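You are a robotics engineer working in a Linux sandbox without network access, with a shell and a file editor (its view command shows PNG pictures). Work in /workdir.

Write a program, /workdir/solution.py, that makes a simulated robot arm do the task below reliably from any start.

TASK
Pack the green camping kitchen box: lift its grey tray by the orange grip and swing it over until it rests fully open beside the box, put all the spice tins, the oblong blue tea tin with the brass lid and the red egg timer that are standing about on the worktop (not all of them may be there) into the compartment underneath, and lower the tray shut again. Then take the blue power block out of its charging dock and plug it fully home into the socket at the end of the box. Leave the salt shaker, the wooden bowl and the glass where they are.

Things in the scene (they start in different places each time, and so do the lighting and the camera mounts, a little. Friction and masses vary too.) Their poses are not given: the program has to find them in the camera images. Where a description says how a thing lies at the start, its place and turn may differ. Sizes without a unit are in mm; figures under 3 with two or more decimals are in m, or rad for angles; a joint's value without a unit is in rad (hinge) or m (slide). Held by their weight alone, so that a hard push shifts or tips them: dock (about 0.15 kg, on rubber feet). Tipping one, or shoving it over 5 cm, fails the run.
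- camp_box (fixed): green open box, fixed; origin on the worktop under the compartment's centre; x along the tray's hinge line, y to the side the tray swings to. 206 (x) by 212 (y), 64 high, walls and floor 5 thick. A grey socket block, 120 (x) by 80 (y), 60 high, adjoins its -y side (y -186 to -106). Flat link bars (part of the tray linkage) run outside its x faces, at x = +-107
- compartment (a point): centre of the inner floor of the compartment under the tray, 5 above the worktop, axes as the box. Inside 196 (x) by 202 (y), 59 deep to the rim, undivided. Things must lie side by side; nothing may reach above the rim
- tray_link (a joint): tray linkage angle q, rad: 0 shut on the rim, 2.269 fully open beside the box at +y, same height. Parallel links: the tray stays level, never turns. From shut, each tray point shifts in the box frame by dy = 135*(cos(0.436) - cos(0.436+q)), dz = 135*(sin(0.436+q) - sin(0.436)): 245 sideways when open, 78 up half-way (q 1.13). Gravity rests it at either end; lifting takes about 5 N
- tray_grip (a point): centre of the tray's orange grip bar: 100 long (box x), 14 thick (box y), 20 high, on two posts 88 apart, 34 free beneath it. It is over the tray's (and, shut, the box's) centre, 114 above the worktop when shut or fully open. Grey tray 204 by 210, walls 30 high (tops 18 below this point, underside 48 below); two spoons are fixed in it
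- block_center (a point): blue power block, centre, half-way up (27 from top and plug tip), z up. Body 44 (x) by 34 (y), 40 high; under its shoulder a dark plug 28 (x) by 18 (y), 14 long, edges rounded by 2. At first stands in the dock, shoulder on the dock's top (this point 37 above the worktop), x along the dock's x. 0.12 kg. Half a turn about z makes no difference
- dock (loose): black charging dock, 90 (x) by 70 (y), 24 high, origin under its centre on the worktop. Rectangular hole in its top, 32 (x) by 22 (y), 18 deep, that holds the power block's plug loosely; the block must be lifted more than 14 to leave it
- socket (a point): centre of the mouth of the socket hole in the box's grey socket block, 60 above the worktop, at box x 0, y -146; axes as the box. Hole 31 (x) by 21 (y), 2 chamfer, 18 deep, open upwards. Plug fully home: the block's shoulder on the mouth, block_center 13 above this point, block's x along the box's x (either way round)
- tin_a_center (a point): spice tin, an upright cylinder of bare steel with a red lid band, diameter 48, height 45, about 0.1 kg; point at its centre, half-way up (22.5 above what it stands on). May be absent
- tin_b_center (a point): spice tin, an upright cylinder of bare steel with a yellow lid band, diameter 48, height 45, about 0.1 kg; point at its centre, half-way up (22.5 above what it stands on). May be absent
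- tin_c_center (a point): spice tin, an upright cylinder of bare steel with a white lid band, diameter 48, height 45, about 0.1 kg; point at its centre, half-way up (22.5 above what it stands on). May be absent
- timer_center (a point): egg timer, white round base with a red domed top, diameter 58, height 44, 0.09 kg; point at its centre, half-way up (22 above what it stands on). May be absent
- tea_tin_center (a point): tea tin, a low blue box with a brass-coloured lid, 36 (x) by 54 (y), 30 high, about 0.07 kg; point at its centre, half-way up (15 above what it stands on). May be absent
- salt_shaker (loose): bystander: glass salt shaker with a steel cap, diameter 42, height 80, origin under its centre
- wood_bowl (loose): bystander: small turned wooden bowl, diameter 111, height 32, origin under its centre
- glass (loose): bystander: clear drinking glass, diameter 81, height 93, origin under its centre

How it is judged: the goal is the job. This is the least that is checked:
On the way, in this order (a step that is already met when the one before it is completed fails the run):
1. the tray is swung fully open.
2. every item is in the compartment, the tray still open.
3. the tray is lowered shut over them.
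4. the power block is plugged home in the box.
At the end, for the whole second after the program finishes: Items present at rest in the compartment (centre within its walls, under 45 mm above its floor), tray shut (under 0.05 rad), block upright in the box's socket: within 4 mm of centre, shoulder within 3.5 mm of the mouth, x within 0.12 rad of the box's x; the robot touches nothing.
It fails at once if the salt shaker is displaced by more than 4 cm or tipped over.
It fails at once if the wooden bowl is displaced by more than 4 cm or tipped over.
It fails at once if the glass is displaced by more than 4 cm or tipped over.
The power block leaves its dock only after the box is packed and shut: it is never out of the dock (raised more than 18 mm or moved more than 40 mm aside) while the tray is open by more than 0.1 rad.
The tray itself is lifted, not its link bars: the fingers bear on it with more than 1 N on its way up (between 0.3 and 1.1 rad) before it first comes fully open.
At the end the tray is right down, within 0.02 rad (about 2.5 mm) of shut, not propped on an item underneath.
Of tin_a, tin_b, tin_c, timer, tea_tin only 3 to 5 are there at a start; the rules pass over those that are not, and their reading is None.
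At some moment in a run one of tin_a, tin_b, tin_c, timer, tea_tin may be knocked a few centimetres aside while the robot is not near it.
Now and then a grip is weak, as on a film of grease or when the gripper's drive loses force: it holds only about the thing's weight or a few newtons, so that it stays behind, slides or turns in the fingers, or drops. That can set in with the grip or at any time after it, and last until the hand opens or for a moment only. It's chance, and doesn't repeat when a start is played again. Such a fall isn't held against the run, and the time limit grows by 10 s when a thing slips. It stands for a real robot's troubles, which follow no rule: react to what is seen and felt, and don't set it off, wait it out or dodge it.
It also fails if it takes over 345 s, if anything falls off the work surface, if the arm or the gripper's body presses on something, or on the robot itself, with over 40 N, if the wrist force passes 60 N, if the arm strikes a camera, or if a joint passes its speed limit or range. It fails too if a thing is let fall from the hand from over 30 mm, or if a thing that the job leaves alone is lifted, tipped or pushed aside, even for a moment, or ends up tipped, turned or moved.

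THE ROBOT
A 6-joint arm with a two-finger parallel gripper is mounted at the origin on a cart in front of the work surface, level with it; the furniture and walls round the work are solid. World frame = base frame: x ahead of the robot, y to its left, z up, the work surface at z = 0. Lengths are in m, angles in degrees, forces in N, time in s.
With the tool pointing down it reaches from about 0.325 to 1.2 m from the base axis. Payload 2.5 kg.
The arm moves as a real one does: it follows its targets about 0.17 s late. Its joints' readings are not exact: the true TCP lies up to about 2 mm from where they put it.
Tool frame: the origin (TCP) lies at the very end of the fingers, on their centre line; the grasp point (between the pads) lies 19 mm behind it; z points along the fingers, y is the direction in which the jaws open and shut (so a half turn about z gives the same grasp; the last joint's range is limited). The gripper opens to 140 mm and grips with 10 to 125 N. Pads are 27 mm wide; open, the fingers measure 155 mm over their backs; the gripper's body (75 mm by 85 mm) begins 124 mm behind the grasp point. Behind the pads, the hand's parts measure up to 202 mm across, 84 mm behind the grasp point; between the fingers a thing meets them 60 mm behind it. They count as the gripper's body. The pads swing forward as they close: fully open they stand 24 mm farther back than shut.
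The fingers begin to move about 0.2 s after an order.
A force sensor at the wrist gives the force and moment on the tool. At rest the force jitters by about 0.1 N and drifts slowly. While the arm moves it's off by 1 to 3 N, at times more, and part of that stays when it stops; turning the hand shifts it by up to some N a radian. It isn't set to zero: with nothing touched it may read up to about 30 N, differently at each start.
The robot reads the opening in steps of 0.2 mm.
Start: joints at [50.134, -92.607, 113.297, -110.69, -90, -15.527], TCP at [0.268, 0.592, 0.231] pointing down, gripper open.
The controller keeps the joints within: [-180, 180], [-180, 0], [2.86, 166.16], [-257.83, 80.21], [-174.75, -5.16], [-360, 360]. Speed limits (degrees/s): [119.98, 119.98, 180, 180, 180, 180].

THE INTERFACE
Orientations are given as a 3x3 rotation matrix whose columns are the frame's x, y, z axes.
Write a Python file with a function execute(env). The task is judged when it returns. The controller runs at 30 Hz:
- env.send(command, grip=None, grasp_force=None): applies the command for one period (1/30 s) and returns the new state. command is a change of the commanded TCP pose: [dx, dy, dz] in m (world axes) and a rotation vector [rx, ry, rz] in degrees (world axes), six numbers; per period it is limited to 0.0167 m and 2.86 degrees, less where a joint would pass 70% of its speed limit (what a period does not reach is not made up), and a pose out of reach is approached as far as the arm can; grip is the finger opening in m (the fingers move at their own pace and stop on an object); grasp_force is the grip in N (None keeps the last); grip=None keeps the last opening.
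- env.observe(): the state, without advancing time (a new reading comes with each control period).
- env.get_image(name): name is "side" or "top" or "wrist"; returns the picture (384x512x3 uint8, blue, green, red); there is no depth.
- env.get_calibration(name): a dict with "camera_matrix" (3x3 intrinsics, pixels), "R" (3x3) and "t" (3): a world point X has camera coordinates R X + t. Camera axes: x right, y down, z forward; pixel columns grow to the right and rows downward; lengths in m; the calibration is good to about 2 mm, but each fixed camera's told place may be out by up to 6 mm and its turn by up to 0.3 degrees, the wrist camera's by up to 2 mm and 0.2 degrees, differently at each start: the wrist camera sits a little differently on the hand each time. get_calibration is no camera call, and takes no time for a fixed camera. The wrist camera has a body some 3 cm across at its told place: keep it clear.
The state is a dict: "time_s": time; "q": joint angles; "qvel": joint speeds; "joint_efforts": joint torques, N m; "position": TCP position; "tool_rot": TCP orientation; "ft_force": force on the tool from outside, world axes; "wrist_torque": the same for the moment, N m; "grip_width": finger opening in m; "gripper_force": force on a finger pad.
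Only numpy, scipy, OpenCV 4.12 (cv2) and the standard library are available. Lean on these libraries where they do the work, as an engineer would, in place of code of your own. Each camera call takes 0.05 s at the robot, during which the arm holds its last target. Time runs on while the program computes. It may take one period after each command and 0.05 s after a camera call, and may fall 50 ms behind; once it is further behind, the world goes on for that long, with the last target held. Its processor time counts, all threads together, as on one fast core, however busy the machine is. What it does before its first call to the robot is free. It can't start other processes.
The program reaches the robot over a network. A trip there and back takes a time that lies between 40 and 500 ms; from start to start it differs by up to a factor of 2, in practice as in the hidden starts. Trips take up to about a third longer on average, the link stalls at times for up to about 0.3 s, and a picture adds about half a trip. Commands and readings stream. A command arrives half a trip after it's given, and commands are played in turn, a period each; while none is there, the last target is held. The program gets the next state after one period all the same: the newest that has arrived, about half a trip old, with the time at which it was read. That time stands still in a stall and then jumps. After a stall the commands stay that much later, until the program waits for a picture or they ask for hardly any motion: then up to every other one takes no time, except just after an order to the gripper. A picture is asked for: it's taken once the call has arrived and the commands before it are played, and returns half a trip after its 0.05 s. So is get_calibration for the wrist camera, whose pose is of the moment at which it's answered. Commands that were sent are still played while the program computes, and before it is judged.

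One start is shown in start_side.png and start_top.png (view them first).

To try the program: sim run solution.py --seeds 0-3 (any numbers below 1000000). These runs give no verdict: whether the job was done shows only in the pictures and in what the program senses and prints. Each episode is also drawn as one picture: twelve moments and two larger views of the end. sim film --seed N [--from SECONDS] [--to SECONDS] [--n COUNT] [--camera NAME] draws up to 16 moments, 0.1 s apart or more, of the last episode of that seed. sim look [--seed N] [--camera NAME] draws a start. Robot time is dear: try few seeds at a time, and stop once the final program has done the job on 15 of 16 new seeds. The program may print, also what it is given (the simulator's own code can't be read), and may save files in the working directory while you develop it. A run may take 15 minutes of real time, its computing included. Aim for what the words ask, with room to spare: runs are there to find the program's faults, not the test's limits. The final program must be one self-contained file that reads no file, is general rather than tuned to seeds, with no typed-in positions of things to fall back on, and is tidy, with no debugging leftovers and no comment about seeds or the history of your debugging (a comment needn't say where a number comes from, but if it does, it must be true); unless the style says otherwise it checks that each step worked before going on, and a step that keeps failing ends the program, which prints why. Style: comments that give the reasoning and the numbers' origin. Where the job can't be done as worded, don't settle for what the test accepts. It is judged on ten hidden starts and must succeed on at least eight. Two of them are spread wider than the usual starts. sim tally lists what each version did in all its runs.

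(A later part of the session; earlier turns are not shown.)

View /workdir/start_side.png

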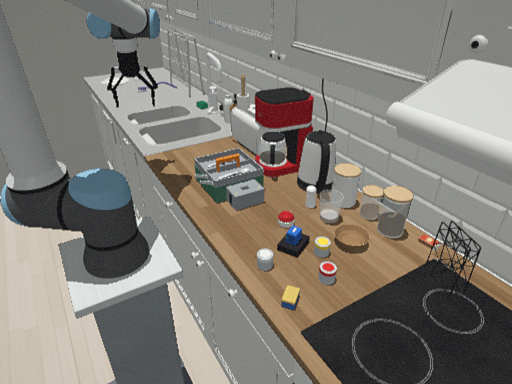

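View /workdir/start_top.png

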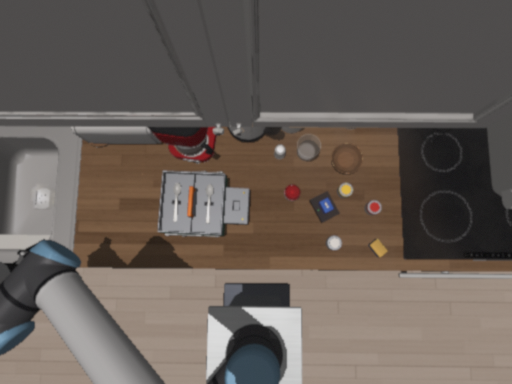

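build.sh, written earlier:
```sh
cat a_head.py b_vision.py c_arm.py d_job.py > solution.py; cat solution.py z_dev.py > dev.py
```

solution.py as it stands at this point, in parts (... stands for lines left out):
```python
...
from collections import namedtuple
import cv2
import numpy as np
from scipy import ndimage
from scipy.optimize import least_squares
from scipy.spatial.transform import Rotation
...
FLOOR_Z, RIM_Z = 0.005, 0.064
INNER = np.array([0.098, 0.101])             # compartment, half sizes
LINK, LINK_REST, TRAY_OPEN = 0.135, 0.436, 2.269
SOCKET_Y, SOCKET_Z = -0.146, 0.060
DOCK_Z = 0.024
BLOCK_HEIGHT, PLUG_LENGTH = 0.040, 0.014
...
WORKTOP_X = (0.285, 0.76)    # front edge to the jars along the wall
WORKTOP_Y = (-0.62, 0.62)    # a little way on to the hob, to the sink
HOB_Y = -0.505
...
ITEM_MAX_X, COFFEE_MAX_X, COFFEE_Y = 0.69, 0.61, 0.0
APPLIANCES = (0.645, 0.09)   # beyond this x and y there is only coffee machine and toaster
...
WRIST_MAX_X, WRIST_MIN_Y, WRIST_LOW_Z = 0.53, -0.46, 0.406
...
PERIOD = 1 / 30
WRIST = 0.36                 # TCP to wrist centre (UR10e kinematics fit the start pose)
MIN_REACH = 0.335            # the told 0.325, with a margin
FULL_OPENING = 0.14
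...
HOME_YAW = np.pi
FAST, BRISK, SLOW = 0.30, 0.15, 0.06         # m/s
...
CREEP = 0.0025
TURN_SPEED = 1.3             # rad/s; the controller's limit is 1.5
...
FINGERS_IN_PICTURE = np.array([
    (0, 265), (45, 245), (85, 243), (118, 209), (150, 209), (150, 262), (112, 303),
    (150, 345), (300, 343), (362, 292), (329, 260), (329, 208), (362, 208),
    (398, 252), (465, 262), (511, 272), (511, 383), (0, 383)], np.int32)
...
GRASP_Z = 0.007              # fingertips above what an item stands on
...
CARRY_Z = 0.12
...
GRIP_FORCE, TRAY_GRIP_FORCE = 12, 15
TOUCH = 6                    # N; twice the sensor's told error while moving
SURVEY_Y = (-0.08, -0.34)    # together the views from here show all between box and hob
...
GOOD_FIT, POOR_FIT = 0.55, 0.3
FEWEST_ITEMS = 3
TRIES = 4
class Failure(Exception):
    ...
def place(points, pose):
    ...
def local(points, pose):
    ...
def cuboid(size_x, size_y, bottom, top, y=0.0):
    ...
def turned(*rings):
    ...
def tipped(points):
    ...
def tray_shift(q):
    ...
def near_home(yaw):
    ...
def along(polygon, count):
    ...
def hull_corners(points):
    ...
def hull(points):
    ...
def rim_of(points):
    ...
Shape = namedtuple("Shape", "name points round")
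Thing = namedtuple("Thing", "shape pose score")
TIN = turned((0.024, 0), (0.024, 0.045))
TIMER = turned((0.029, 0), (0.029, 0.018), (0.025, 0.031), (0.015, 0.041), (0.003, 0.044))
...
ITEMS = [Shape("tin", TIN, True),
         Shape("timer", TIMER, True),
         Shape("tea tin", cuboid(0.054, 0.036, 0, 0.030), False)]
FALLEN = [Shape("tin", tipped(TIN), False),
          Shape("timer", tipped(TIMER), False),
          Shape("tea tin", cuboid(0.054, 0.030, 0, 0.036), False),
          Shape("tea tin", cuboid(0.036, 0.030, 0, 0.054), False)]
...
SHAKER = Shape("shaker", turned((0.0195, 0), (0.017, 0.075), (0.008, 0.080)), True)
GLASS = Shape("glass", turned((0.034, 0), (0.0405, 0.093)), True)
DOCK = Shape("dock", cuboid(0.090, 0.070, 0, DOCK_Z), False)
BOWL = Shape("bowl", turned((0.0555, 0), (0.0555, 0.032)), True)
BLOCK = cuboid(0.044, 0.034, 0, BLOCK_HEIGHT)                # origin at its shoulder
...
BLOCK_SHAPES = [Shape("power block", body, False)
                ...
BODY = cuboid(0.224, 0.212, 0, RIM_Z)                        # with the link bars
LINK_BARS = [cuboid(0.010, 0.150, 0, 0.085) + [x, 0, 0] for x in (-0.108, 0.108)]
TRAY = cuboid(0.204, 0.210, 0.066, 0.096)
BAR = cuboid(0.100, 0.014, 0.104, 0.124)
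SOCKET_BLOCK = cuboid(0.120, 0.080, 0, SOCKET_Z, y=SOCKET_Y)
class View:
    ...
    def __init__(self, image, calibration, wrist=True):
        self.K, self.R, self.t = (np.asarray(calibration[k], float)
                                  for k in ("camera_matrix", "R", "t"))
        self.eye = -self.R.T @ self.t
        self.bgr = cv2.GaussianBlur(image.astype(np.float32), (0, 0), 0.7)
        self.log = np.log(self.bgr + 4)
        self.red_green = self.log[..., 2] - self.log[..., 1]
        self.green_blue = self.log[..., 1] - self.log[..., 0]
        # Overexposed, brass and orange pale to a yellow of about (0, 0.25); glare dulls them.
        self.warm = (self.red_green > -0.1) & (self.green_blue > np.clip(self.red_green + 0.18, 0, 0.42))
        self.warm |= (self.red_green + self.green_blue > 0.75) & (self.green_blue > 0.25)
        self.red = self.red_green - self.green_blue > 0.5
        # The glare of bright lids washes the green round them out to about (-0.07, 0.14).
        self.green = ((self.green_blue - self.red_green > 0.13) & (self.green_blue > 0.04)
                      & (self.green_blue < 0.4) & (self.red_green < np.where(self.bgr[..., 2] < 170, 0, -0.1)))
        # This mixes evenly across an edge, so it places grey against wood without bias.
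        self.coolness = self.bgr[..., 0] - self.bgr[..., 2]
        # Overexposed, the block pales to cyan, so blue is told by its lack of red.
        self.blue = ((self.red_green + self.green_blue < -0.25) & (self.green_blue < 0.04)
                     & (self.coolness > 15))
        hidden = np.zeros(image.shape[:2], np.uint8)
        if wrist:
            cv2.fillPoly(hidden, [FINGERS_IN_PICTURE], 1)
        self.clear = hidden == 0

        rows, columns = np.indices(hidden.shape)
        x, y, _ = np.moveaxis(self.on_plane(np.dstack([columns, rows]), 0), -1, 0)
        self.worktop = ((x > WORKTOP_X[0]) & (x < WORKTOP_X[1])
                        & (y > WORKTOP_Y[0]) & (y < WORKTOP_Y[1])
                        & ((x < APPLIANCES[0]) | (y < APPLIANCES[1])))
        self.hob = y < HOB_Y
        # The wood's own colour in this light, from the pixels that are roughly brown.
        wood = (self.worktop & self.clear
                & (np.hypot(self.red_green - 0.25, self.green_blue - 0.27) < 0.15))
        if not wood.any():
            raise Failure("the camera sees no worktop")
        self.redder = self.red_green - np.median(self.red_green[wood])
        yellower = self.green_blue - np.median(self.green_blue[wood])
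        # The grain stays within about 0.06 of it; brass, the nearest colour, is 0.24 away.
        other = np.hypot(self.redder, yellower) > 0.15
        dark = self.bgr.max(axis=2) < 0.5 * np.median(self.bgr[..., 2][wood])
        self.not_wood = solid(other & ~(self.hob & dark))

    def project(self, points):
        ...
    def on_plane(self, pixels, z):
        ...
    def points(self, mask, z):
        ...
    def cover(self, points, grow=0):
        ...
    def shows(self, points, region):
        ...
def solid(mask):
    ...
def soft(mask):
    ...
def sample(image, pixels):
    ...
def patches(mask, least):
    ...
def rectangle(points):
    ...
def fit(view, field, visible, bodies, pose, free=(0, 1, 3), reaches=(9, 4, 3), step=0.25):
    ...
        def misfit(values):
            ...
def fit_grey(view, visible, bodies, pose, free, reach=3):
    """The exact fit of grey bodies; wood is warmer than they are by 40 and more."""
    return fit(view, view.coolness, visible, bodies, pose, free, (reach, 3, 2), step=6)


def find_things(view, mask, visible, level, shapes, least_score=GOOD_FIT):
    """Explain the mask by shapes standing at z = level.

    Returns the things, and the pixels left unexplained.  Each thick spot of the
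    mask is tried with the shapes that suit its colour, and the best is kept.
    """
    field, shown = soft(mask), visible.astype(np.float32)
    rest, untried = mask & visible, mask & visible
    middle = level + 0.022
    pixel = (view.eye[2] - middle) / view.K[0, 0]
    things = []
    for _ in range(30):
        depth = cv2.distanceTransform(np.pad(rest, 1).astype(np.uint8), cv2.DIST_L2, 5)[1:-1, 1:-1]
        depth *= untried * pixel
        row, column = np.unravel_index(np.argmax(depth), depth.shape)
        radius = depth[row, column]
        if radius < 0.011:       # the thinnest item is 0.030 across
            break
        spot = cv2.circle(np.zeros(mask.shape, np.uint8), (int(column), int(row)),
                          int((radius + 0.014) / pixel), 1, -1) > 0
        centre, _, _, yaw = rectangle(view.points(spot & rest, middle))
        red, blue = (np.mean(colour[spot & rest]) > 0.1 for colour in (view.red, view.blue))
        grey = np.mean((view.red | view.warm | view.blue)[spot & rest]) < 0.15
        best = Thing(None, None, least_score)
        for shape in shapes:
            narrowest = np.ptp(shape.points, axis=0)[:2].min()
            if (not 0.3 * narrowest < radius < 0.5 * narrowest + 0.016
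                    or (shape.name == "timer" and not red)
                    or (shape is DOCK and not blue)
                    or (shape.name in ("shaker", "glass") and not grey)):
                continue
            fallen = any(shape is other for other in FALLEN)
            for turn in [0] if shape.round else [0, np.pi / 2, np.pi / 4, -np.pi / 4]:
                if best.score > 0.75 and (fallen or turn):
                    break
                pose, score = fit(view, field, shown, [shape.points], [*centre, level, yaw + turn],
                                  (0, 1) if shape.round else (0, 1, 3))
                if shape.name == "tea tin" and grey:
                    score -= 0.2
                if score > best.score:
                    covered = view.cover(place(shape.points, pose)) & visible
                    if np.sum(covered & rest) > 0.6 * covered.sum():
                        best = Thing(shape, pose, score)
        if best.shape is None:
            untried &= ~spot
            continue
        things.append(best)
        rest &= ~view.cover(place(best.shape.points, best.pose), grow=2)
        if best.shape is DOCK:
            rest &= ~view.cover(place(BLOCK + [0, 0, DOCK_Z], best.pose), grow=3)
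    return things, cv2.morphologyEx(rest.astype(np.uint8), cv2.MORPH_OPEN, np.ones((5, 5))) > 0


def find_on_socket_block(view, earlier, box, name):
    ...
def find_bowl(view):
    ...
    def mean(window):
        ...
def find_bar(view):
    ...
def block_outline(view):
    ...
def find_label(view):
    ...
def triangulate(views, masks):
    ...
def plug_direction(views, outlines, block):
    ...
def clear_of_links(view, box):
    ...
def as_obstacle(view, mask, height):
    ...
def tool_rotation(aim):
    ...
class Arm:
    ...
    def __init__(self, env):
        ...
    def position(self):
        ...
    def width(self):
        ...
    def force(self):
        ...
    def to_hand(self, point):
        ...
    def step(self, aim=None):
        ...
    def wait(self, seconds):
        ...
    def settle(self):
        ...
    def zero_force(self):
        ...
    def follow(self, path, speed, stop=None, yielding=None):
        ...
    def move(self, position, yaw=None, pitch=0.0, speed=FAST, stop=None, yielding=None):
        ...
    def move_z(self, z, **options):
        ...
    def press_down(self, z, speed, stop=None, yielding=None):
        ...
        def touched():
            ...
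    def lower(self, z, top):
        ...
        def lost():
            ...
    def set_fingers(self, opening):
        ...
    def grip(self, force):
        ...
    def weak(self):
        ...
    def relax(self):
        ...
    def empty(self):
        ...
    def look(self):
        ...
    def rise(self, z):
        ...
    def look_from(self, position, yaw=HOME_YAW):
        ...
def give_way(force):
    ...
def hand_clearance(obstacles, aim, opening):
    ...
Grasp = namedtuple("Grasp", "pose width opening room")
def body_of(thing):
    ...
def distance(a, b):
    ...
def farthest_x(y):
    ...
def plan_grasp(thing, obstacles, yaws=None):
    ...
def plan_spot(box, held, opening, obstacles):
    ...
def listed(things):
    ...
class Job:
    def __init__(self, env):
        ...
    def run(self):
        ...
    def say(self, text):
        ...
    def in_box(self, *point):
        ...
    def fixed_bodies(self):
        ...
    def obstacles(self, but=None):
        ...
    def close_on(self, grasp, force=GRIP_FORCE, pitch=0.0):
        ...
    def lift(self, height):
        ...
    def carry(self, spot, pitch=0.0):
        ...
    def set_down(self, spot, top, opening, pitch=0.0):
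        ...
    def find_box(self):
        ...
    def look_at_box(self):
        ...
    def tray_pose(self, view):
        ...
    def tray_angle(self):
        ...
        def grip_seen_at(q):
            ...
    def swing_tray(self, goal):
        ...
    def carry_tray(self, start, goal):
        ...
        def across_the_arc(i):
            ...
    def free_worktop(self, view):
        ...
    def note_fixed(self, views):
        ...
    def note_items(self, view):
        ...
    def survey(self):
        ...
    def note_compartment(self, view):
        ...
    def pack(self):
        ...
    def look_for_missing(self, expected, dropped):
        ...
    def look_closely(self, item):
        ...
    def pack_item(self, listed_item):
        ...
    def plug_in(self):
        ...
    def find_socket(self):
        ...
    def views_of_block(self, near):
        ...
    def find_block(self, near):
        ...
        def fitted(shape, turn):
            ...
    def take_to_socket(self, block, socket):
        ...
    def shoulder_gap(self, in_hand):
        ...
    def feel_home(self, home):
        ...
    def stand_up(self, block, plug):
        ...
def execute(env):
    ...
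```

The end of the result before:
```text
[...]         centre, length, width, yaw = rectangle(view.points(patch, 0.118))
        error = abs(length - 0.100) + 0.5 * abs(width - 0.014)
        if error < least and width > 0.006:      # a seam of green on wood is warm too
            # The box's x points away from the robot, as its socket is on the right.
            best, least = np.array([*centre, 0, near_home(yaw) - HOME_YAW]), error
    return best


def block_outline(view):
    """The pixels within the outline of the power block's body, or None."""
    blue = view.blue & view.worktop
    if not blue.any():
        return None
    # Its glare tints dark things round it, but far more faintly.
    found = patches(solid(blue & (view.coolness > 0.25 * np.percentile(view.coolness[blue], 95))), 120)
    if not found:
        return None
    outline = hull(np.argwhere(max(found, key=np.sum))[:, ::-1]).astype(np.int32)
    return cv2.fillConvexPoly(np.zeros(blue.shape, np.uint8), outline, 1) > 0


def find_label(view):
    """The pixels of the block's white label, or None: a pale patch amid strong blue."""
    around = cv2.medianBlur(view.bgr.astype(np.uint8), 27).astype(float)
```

```bash
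cd /workdir; python3 - <<'E'
def sub(s,a,b):
    assert s.count(a)==1,(s.count(a),a)
    return s.replace(a,b)
b=open('b_vision.py').read()
b=sub(b,'''        self.green = ((self.green_blue - self.red_green > 0.13) & (self.green_blue > 0.04)
                      & (self.green_blue < 0.4) & (self.red_green < np.where(self.bgr[..., 2] < 170, 0, -0.1)))
''','''        # Only dim pixels get that allowance, or pale yellow would pass for green.
        self.green = ((self.green_blue - self.red_green > 0.13)
                      & (self.green_blue > 0.04) & (self.green_blue < 0.4)
                      & (self.red_green < np.where(self.bgr[..., 2] < 170, 0, -0.1)))
''')
b=sub(b,"wood is warmer than they are by 40 and more.","even in shadow, wood is tens of levels less cool.")
b=sub(b,'''        dark = self.bgr''','''        # The hob is no thing either, but an item knocked on to it is brighter than it is.
        dark = self.bgr''')
b=sub(b,'''                if shape.name == "tea tin" and grey:
''','''                if shape.name == "tea tin" and grey:      # only if its lid is quite overexposed
''')
b=sub(b,'''                if best.score > 0.75 and (fallen or turn):
                    break
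''','''                if best.score > 0.75 and (fallen or turn):
                    break            # good enough, so the less likely poses are spared
''')
open('b_vision.py','w').write(b)
E
sh build.sh; python3 -m pyflakes solution.py; md5sum solution.py; sim run solution.py --seeds 200-203
```

```text
36b6f00fc2943b1eac094715534492c0  solution.py
seed 200: ran (190.7 s, 2.85 s of it while the program computed)
  peaks (forces smoothed over 0.04 s; joint_speed as a share of its limit): {'wrist_N': 13.15, 'joint_speed': 0.58}
  printed:
       3.4 s  box at [0.425 0.26 ], turned -4.2 deg
      20.3 s  tray at 2.269 rad
      25.4 s  to keep clear of: dock at (0.555, -0.181), shaker at (0.648, -0.017), glass at (0.690, -0.170), bowl at (0.653, -0.344)
      25.4 s  on the worktop: timer at (0.537, -0.280), tin at (0.358, -0.390), tin at (0.455, -0.322), tin at (0.515, -0.396), tea tin at (0.506, -0.061)
      28.5 s  taking the tea tin at (0.506, -0.060)
      46.2 s  in the box: tea tin at (0.485, 0.312)
      49.4 s  taking the timer at (0.537, -0.281)
      67.8 s  in the box: timer at (0.412, 0.305), tea tin at (0.485, 0.312)
      71.2 s  taking the tin at (0.455, -0.322)
      89.5 s  in the box: timer at (0.412, 0.306), tin at (0.484, 0.244), tea tin at (0.485, 0.312)
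      93.2 s  taking the tin at (0.356, -0.389)
     111.4 s  in the box: timer at (0.412, 0.306), tin at (0.427, 0.224), tin at (0.484, 0.244), tea tin at (0.485, 0.312)
     115.0 s  taking the tin at (0.514, -0.396)
     133.4 s  in the box: timer at (0.412, 0.306), tin at (0.364, 0.240), tin at (0.427, 0.224), tin at (0.484, 0.244), tea tin at (0.485, 0.312)
     138.6 s  on the worktop: nothing
     157.5 s  tray at 0.000 rad
     163.8 s  power block at (0.555, -0.181), 0.024 up, upright
     189.3 s  power block at (0.415, 0.113), 0.060 up, upright
     189.3 s  the power block is home, 0.0010 off centre
     189.3 s  done
seed 201: ran (141.13 s, 2.48 s of it while the program computed)
  peaks (forces smoothed over 0.04 s; joint_speed as a share of its limit): {'wrist_N': 16.3, 'joint_speed': 0.55}
  printed:
       3.6 s  box at [0.473 0.092], turned 0.6 deg
      21.2 s  tray at 2.269 rad
      25.5 s  to keep clear of: dock at (0.568, -0.232), shaker at (0.642, -0.092), glass at (0.682, -0.190), bowl at (0.701, -0.316)
      25.5 s  on the worktop: timer at (0.410, -0.238), tin at (0.530, -0.345), tea tin at (0.481, -0.448)
      28.4 s  taking the timer at (0.410, -0.239)
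      45.7 s  in the box: timer at (0.530, 0.138)
      48.6 s  taking the tin at (0.529, -0.345)
      65.9 s  in the box: timer at (0.530, 0.138), tin at (0.465, 0.141)
      68.8 s  taking the tea tin at (0.479, -0.449)
      87.6 s  in the box: timer at (0.530, 0.138), tin at (0.465, 0.141), tea tin at (0.531, 0.066)
      91.8 s  on the worktop: nothing
     109.8 s  tray at 0.001 rad
     115.4 s  power block at (0.567, -0.234), 0.024 up, upright
     139.7 s  power block at (0.475, -0.055), 0.060 up, upright
     139.7 s  the power block is home, 0.0011 off centre
     139.7 s  done
seed 202: ran (157.91 s, 3.15 s of it while the program computed)
  peaks (forces smoothed over 0.04 s; joint_speed as a share of its limit): {'wrist_N': 11.66, 'joint_speed': 0.61}
  printed:
       3.5 s  box at [0.418 0.127], turned 2.0 deg
      19.9 s  tray at 2.269 rad
      24.3 s  to keep clear of: dock at (0.532, -0.125), shaker at (0.647, -0.067), glass at (0.664, -0.188), bowl at (0.669, -0.396)
      24.3 s  on the worktop: timer at (0.588, -0.273), tin at (0.371, -0.353), tin at (0.472, -0.253), tin at (0.497, -0.351)
      27.0 s  taking the tin at (0.471, -0.253)
      44.6 s  in the box: tin at (0.477, 0.178)
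      47.4 s  taking the timer at (0.587, -0.275)
      65.0 s  in the box: timer at (0.408, 0.172), tin at (0.477, 0.178)
      67.8 s  taking the tin at (0.483, -0.297)
      85.1 s  in the box: timer at (0.408, 0.172), tin at (0.480, 0.102), tin at (0.477, 0.178)
      88.0 s  taking the tin at (0.370, -0.353)
     105.5 s  in the box: timer at (0.408, 0.172), tin at (0.359, 0.117), tin at (0.480, 0.102), tin at (0.477, 0.178)
     109.9 s  on the worktop: nothing
     126.8 s  tray at 0.000 rad
     132.2 s  power block at (0.532, -0.127), 0.024 up, upright
     156.5 s  power block at (0.423, -0.020), 0.060 up, upright
     156.5 s  the power block is home, 0.0012 off centre
     156.5 s  done
seed 203: ran (185.13 s, 3.67 s of it while the program computed)
  peaks (forces smoothed over 0.04 s; joint_speed as a share of its limit): {'wrist_N': 23.71, 'joint_speed': 0.58}
  printed:
       3.5 s  box at [0.452 0.139], turned -3.8 deg
      22.1 s  tray at 2.269 rad
      26.8 s  to keep clear of: dock at (0.574, -0.069), shaker at (0.637, 0.007), glass at (0.710, -0.204), bowl at (0.701, -0.340)
      26.8 s  on the worktop: timer at (0.405, -0.206), tin at (0.390, -0.407), tin at (0.495, -0.315), tin at (0.587, -0.308), tea tin at (0.361, -0.327)
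      29.8 s  taking the timer at (0.406, -0.206)
      47.4 s  in the box: timer at (0.512, 0.181)
      50.2 s  taking the tin at (0.494, -0.315)
      67.7 s  in the box: timer at (0.512, 0.181), tin at (0.443, 0.188)
      70.6 s  taking the tin at (0.587, -0.308)
      88.4 s  in the box: timer at (0.512, 0.181), tin at (0.443, 0.188), tin at (0.510, 0.104)
      91.4 s  taking the tea tin at (0.359, -0.327)
     109.3 s  in the box: timer at (0.512, 0.181), tin at (0.443, 0.188), tin at (0.510, 0.104), tea tin at (0.447, 0.120)
     112.5 s  taking the tin at (0.389, -0.407)
     130.6 s  in the box: timer at (0.512, 0.181), tin at (0.390, 0.172), tin at (0.443, 0.188), tin at (0.510, 0.104), tea tin at (0.447, 0.120)
     135.2 s  on the worktop: nothing
     153.5 s  tray at 0.001 rad
     159.2 s  power block at (0.573, -0.070), 0.024 up, upright
     183.7 s  power block at (0.443, -0.008), 0.060 up, upright
     183.7 s  the power block is home, 0.0009 off centre
     183.7 s  done
seed 200 drawn, picture: /workdir/pics/film_25_200.png
seed 201 drawn, picture: /workdir/pics/film_25_201.png
seed 202 drawn, picture: /workdir/pics/film_25_202.png
seed 203 drawn, picture: /workdir/pics/film_25_203.png
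4 run
```

View /workdir/pics/film_25_203.png

```bash
cd /workdir; sim run solution.py --seeds 204-207 > b2.txt; grep -v "taking the" b2.txt | cut -c1-230
```

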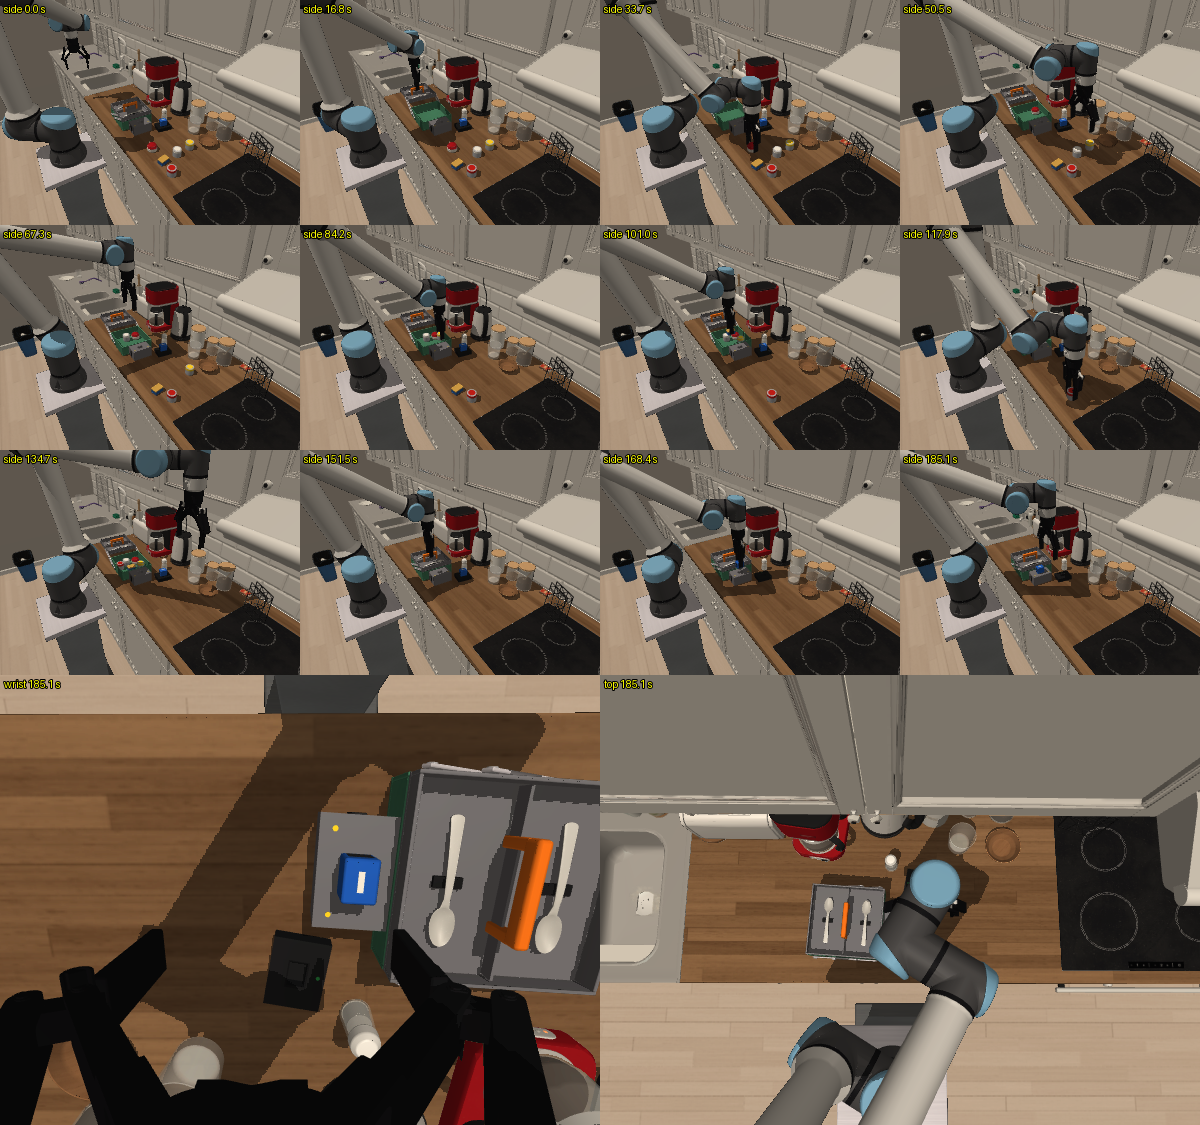

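```text
seed 204: ran (176.0 s, 2.88 s of it while the program computed)
  peaks (forces smoothed over 0.04 s; joint_speed as a share of its limit): {'wrist_N': 13.3, 'joint_speed': 0.54}
  printed:
       3.8 s  box at [0.458 0.075], turned -3.8 deg
      19.9 s  tray at 2.269 rad
      24.4 s  to keep clear of: dock at (0.556, -0.244), shaker at (0.678, -0.048), glass at (0.681, -0.209), bowl at (0.665, -0.356)
      24.4 s  on the worktop: timer at (0.474, -0.407), tin at (0.391, -0.382), tin at (0.558, -0.336), tin at (0.478, -0.265)
      45.1 s  in the box: tin at (0.521, 0.120)
      52.3 s  the grip is weak: letting go
      58.9 s  on the worktop: timer at (0.474, -0.407), tin at (0.391, -0.382), tin at (0.558, -0.337)
      79.2 s  in the box: tin at (0.461, 0.123), tin at (0.521, 0.120)
     100.3 s  in the box: tin at (0.401, 0.127), tin at (0.461, 0.123), tin at (0.521, 0.120)
     121.5 s  in the box: timer at (0.513, 0.040), tin at (0.401, 0.127), tin at (0.461, 0.124), tin at (0.521, 0.120)
     126.2 s  on the worktop: nothing
     142.5 s  tray at -0.000 rad
     148.5 s  power block at (0.555, -0.244), 0.024 up, upright
     174.6 s  power block at (0.448, -0.071), 0.060 up, upright
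     174.6 s  the power block is home, 0.0010 off centre
     174.6 s  done
seed 205: ran (190.56 s, 2.17 s of it while the program computed)
  peaks (forces smoothed over 0.04 s; joint_speed as a share of its limit): {'wrist_N': 39.29, 'joint_speed': 0.54}
  printed:
       3.8 s  box at [0.5  0.14], turned -4.4 deg
      19.6 s  tray at 2.269 rad
      24.5 s  to keep clear of: dock at (0.514, -0.242), shaker at (0.651, -0.049), glass at (0.694, -0.141), bowl at (0.677, -0.356)
      24.5 s  on the worktop: timer at (0.571, -0.415), tin at (0.378, -0.418), tin at (0.490, -0.127), tin at (0.510, -0.378), tea tin at (0.390, -0.204)
      45.1 s  in the box: tin at (0.564, 0.185)
      66.3 s  in the box: tin at (0.564, 0.185), tea tin at (0.500, 0.197)
      88.5 s  it had slid, and landed 0.007 early
      92.1 s  in the box: tin at (0.438, 0.161), tin at (0.564, 0.185), tea tin at (0.500, 0.197)
     113.5 s  in the box: timer at (0.515, 0.123), tin at (0.438, 0.162), tin at (0.564, 0.185), tea tin at (0.500, 0.198)
     135.8 s  in the box: timer at (0.515, 0.123), tin at (0.438, 0.162), tin at (0.446, 0.086), tin at (0.564, 0.185), tea tin at (0.500, 0.198)
     140.5 s  on the worktop: nothing
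     157.1 s  tray at 0.000 rad
     163.1 s  power block at (0.513, -0.242), 0.024 up, upright
     189.1 s  power block at (0.488, -0.006), 0.060 up, upright
     189.1 s  the power block is home, 0.0004 off centre
     189.1 s  done
seed 206: ran (170.26 s, 1.89 s of it while the program computed)
  peaks (forces smoothed over 0.04 s; joint_speed as a share of its limit): {'wrist_N': 16.87, 'joint_speed': 0.59}
  printed:
       3.7 s  box at [0.443 0.148], turned -2.4 deg
      21.6 s  tray at 2.269 rad
      26.4 s  to keep clear of: dock at (0.465, -0.142), shaker at (0.652, -0.017), glass at (0.700, -0.180), bowl at (0.693, -0.316)
      26.4 s  on the worktop: timer at (0.521, -0.423), tin at (0.350, -0.395), tin at (0.453, -0.368), tea tin at (0.589, -0.193)
      47.9 s  in the box: tea tin at (0.501, 0.204)
      69.5 s  in the box: tin at (0.437, 0.197), tea tin at (0.501, 0.204)
      91.4 s  in the box: tin at (0.503, 0.135), tin at (0.437, 0.197), tea tin at (0.501, 0.204)
     113.3 s  in the box: timer at (0.386, 0.147), tin at (0.437, 0.197), tin at (0.503, 0.135), tea tin at (0.501, 0.204)
     118.1 s  on the worktop: nothing
     136.7 s  tray at 0.001 rad
     142.7 s  power block at (0.466, -0.141), 0.024 up, upright
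     168.8 s  power block at (0.437, 0.001), 0.060 up, upright
     168.8 s  the power block is home, 0.0013 off centre
     168.8 s  done
seed 207: ran (160.02 s, 2.58 s of it while the program computed)
  peaks (forces smoothed over 0.04 s; joint_speed as a share of its limit): {'wrist_N': 10.74, 'joint_speed': 0.56}
  printed:
       3.4 s  box at [0.505 0.151], turned 0.5 deg
      19.0 s  tray at 2.269 rad
      23.4 s  to keep clear of: dock at (0.468, -0.133), shaker at (0.687, -0.077), glass at (0.707, -0.207), bowl at (0.705, -0.388)
      23.4 s  on the worktop: timer at (0.522, -0.384), tin at (0.535, -0.234), tin at (0.460, -0.455), tea tin at (0.440, -0.309)
      43.8 s  in the box: tin at (0.565, 0.199)
      65.2 s  in the box: tin at (0.565, 0.199), tea tin at (0.500, 0.207)
      86.0 s  in the box: timer at (0.526, 0.130), tin at (0.565, 0.199), tea tin at (0.500, 0.207)
     107.5 s  in the box: timer at (0.527, 0.130), tin at (0.445, 0.165), tin at (0.565, 0.199), tea tin at (0.500, 0.207)
     111.9 s  on the worktop: nothing
     128.2 s  tray at 0.000 rad
     133.8 s  power block at (0.467, -0.134), 0.024 up, upright
     158.6 s  power block at (0.506, 0.004), 0.060 up, upright
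     158.6 s  the power block is home, 0.0002 off centre
     158.6 s  done
seed 204 drawn, picture: /workdir/pics/film_29_204.png
seed 205 drawn, picture: /workdir/pics/film_29_205.png
seed 206 drawn, picture: /workdir/pics/film_29_206.png
seed 207 drawn, picture: /workdir/pics/film_29_207.png
4 run
```

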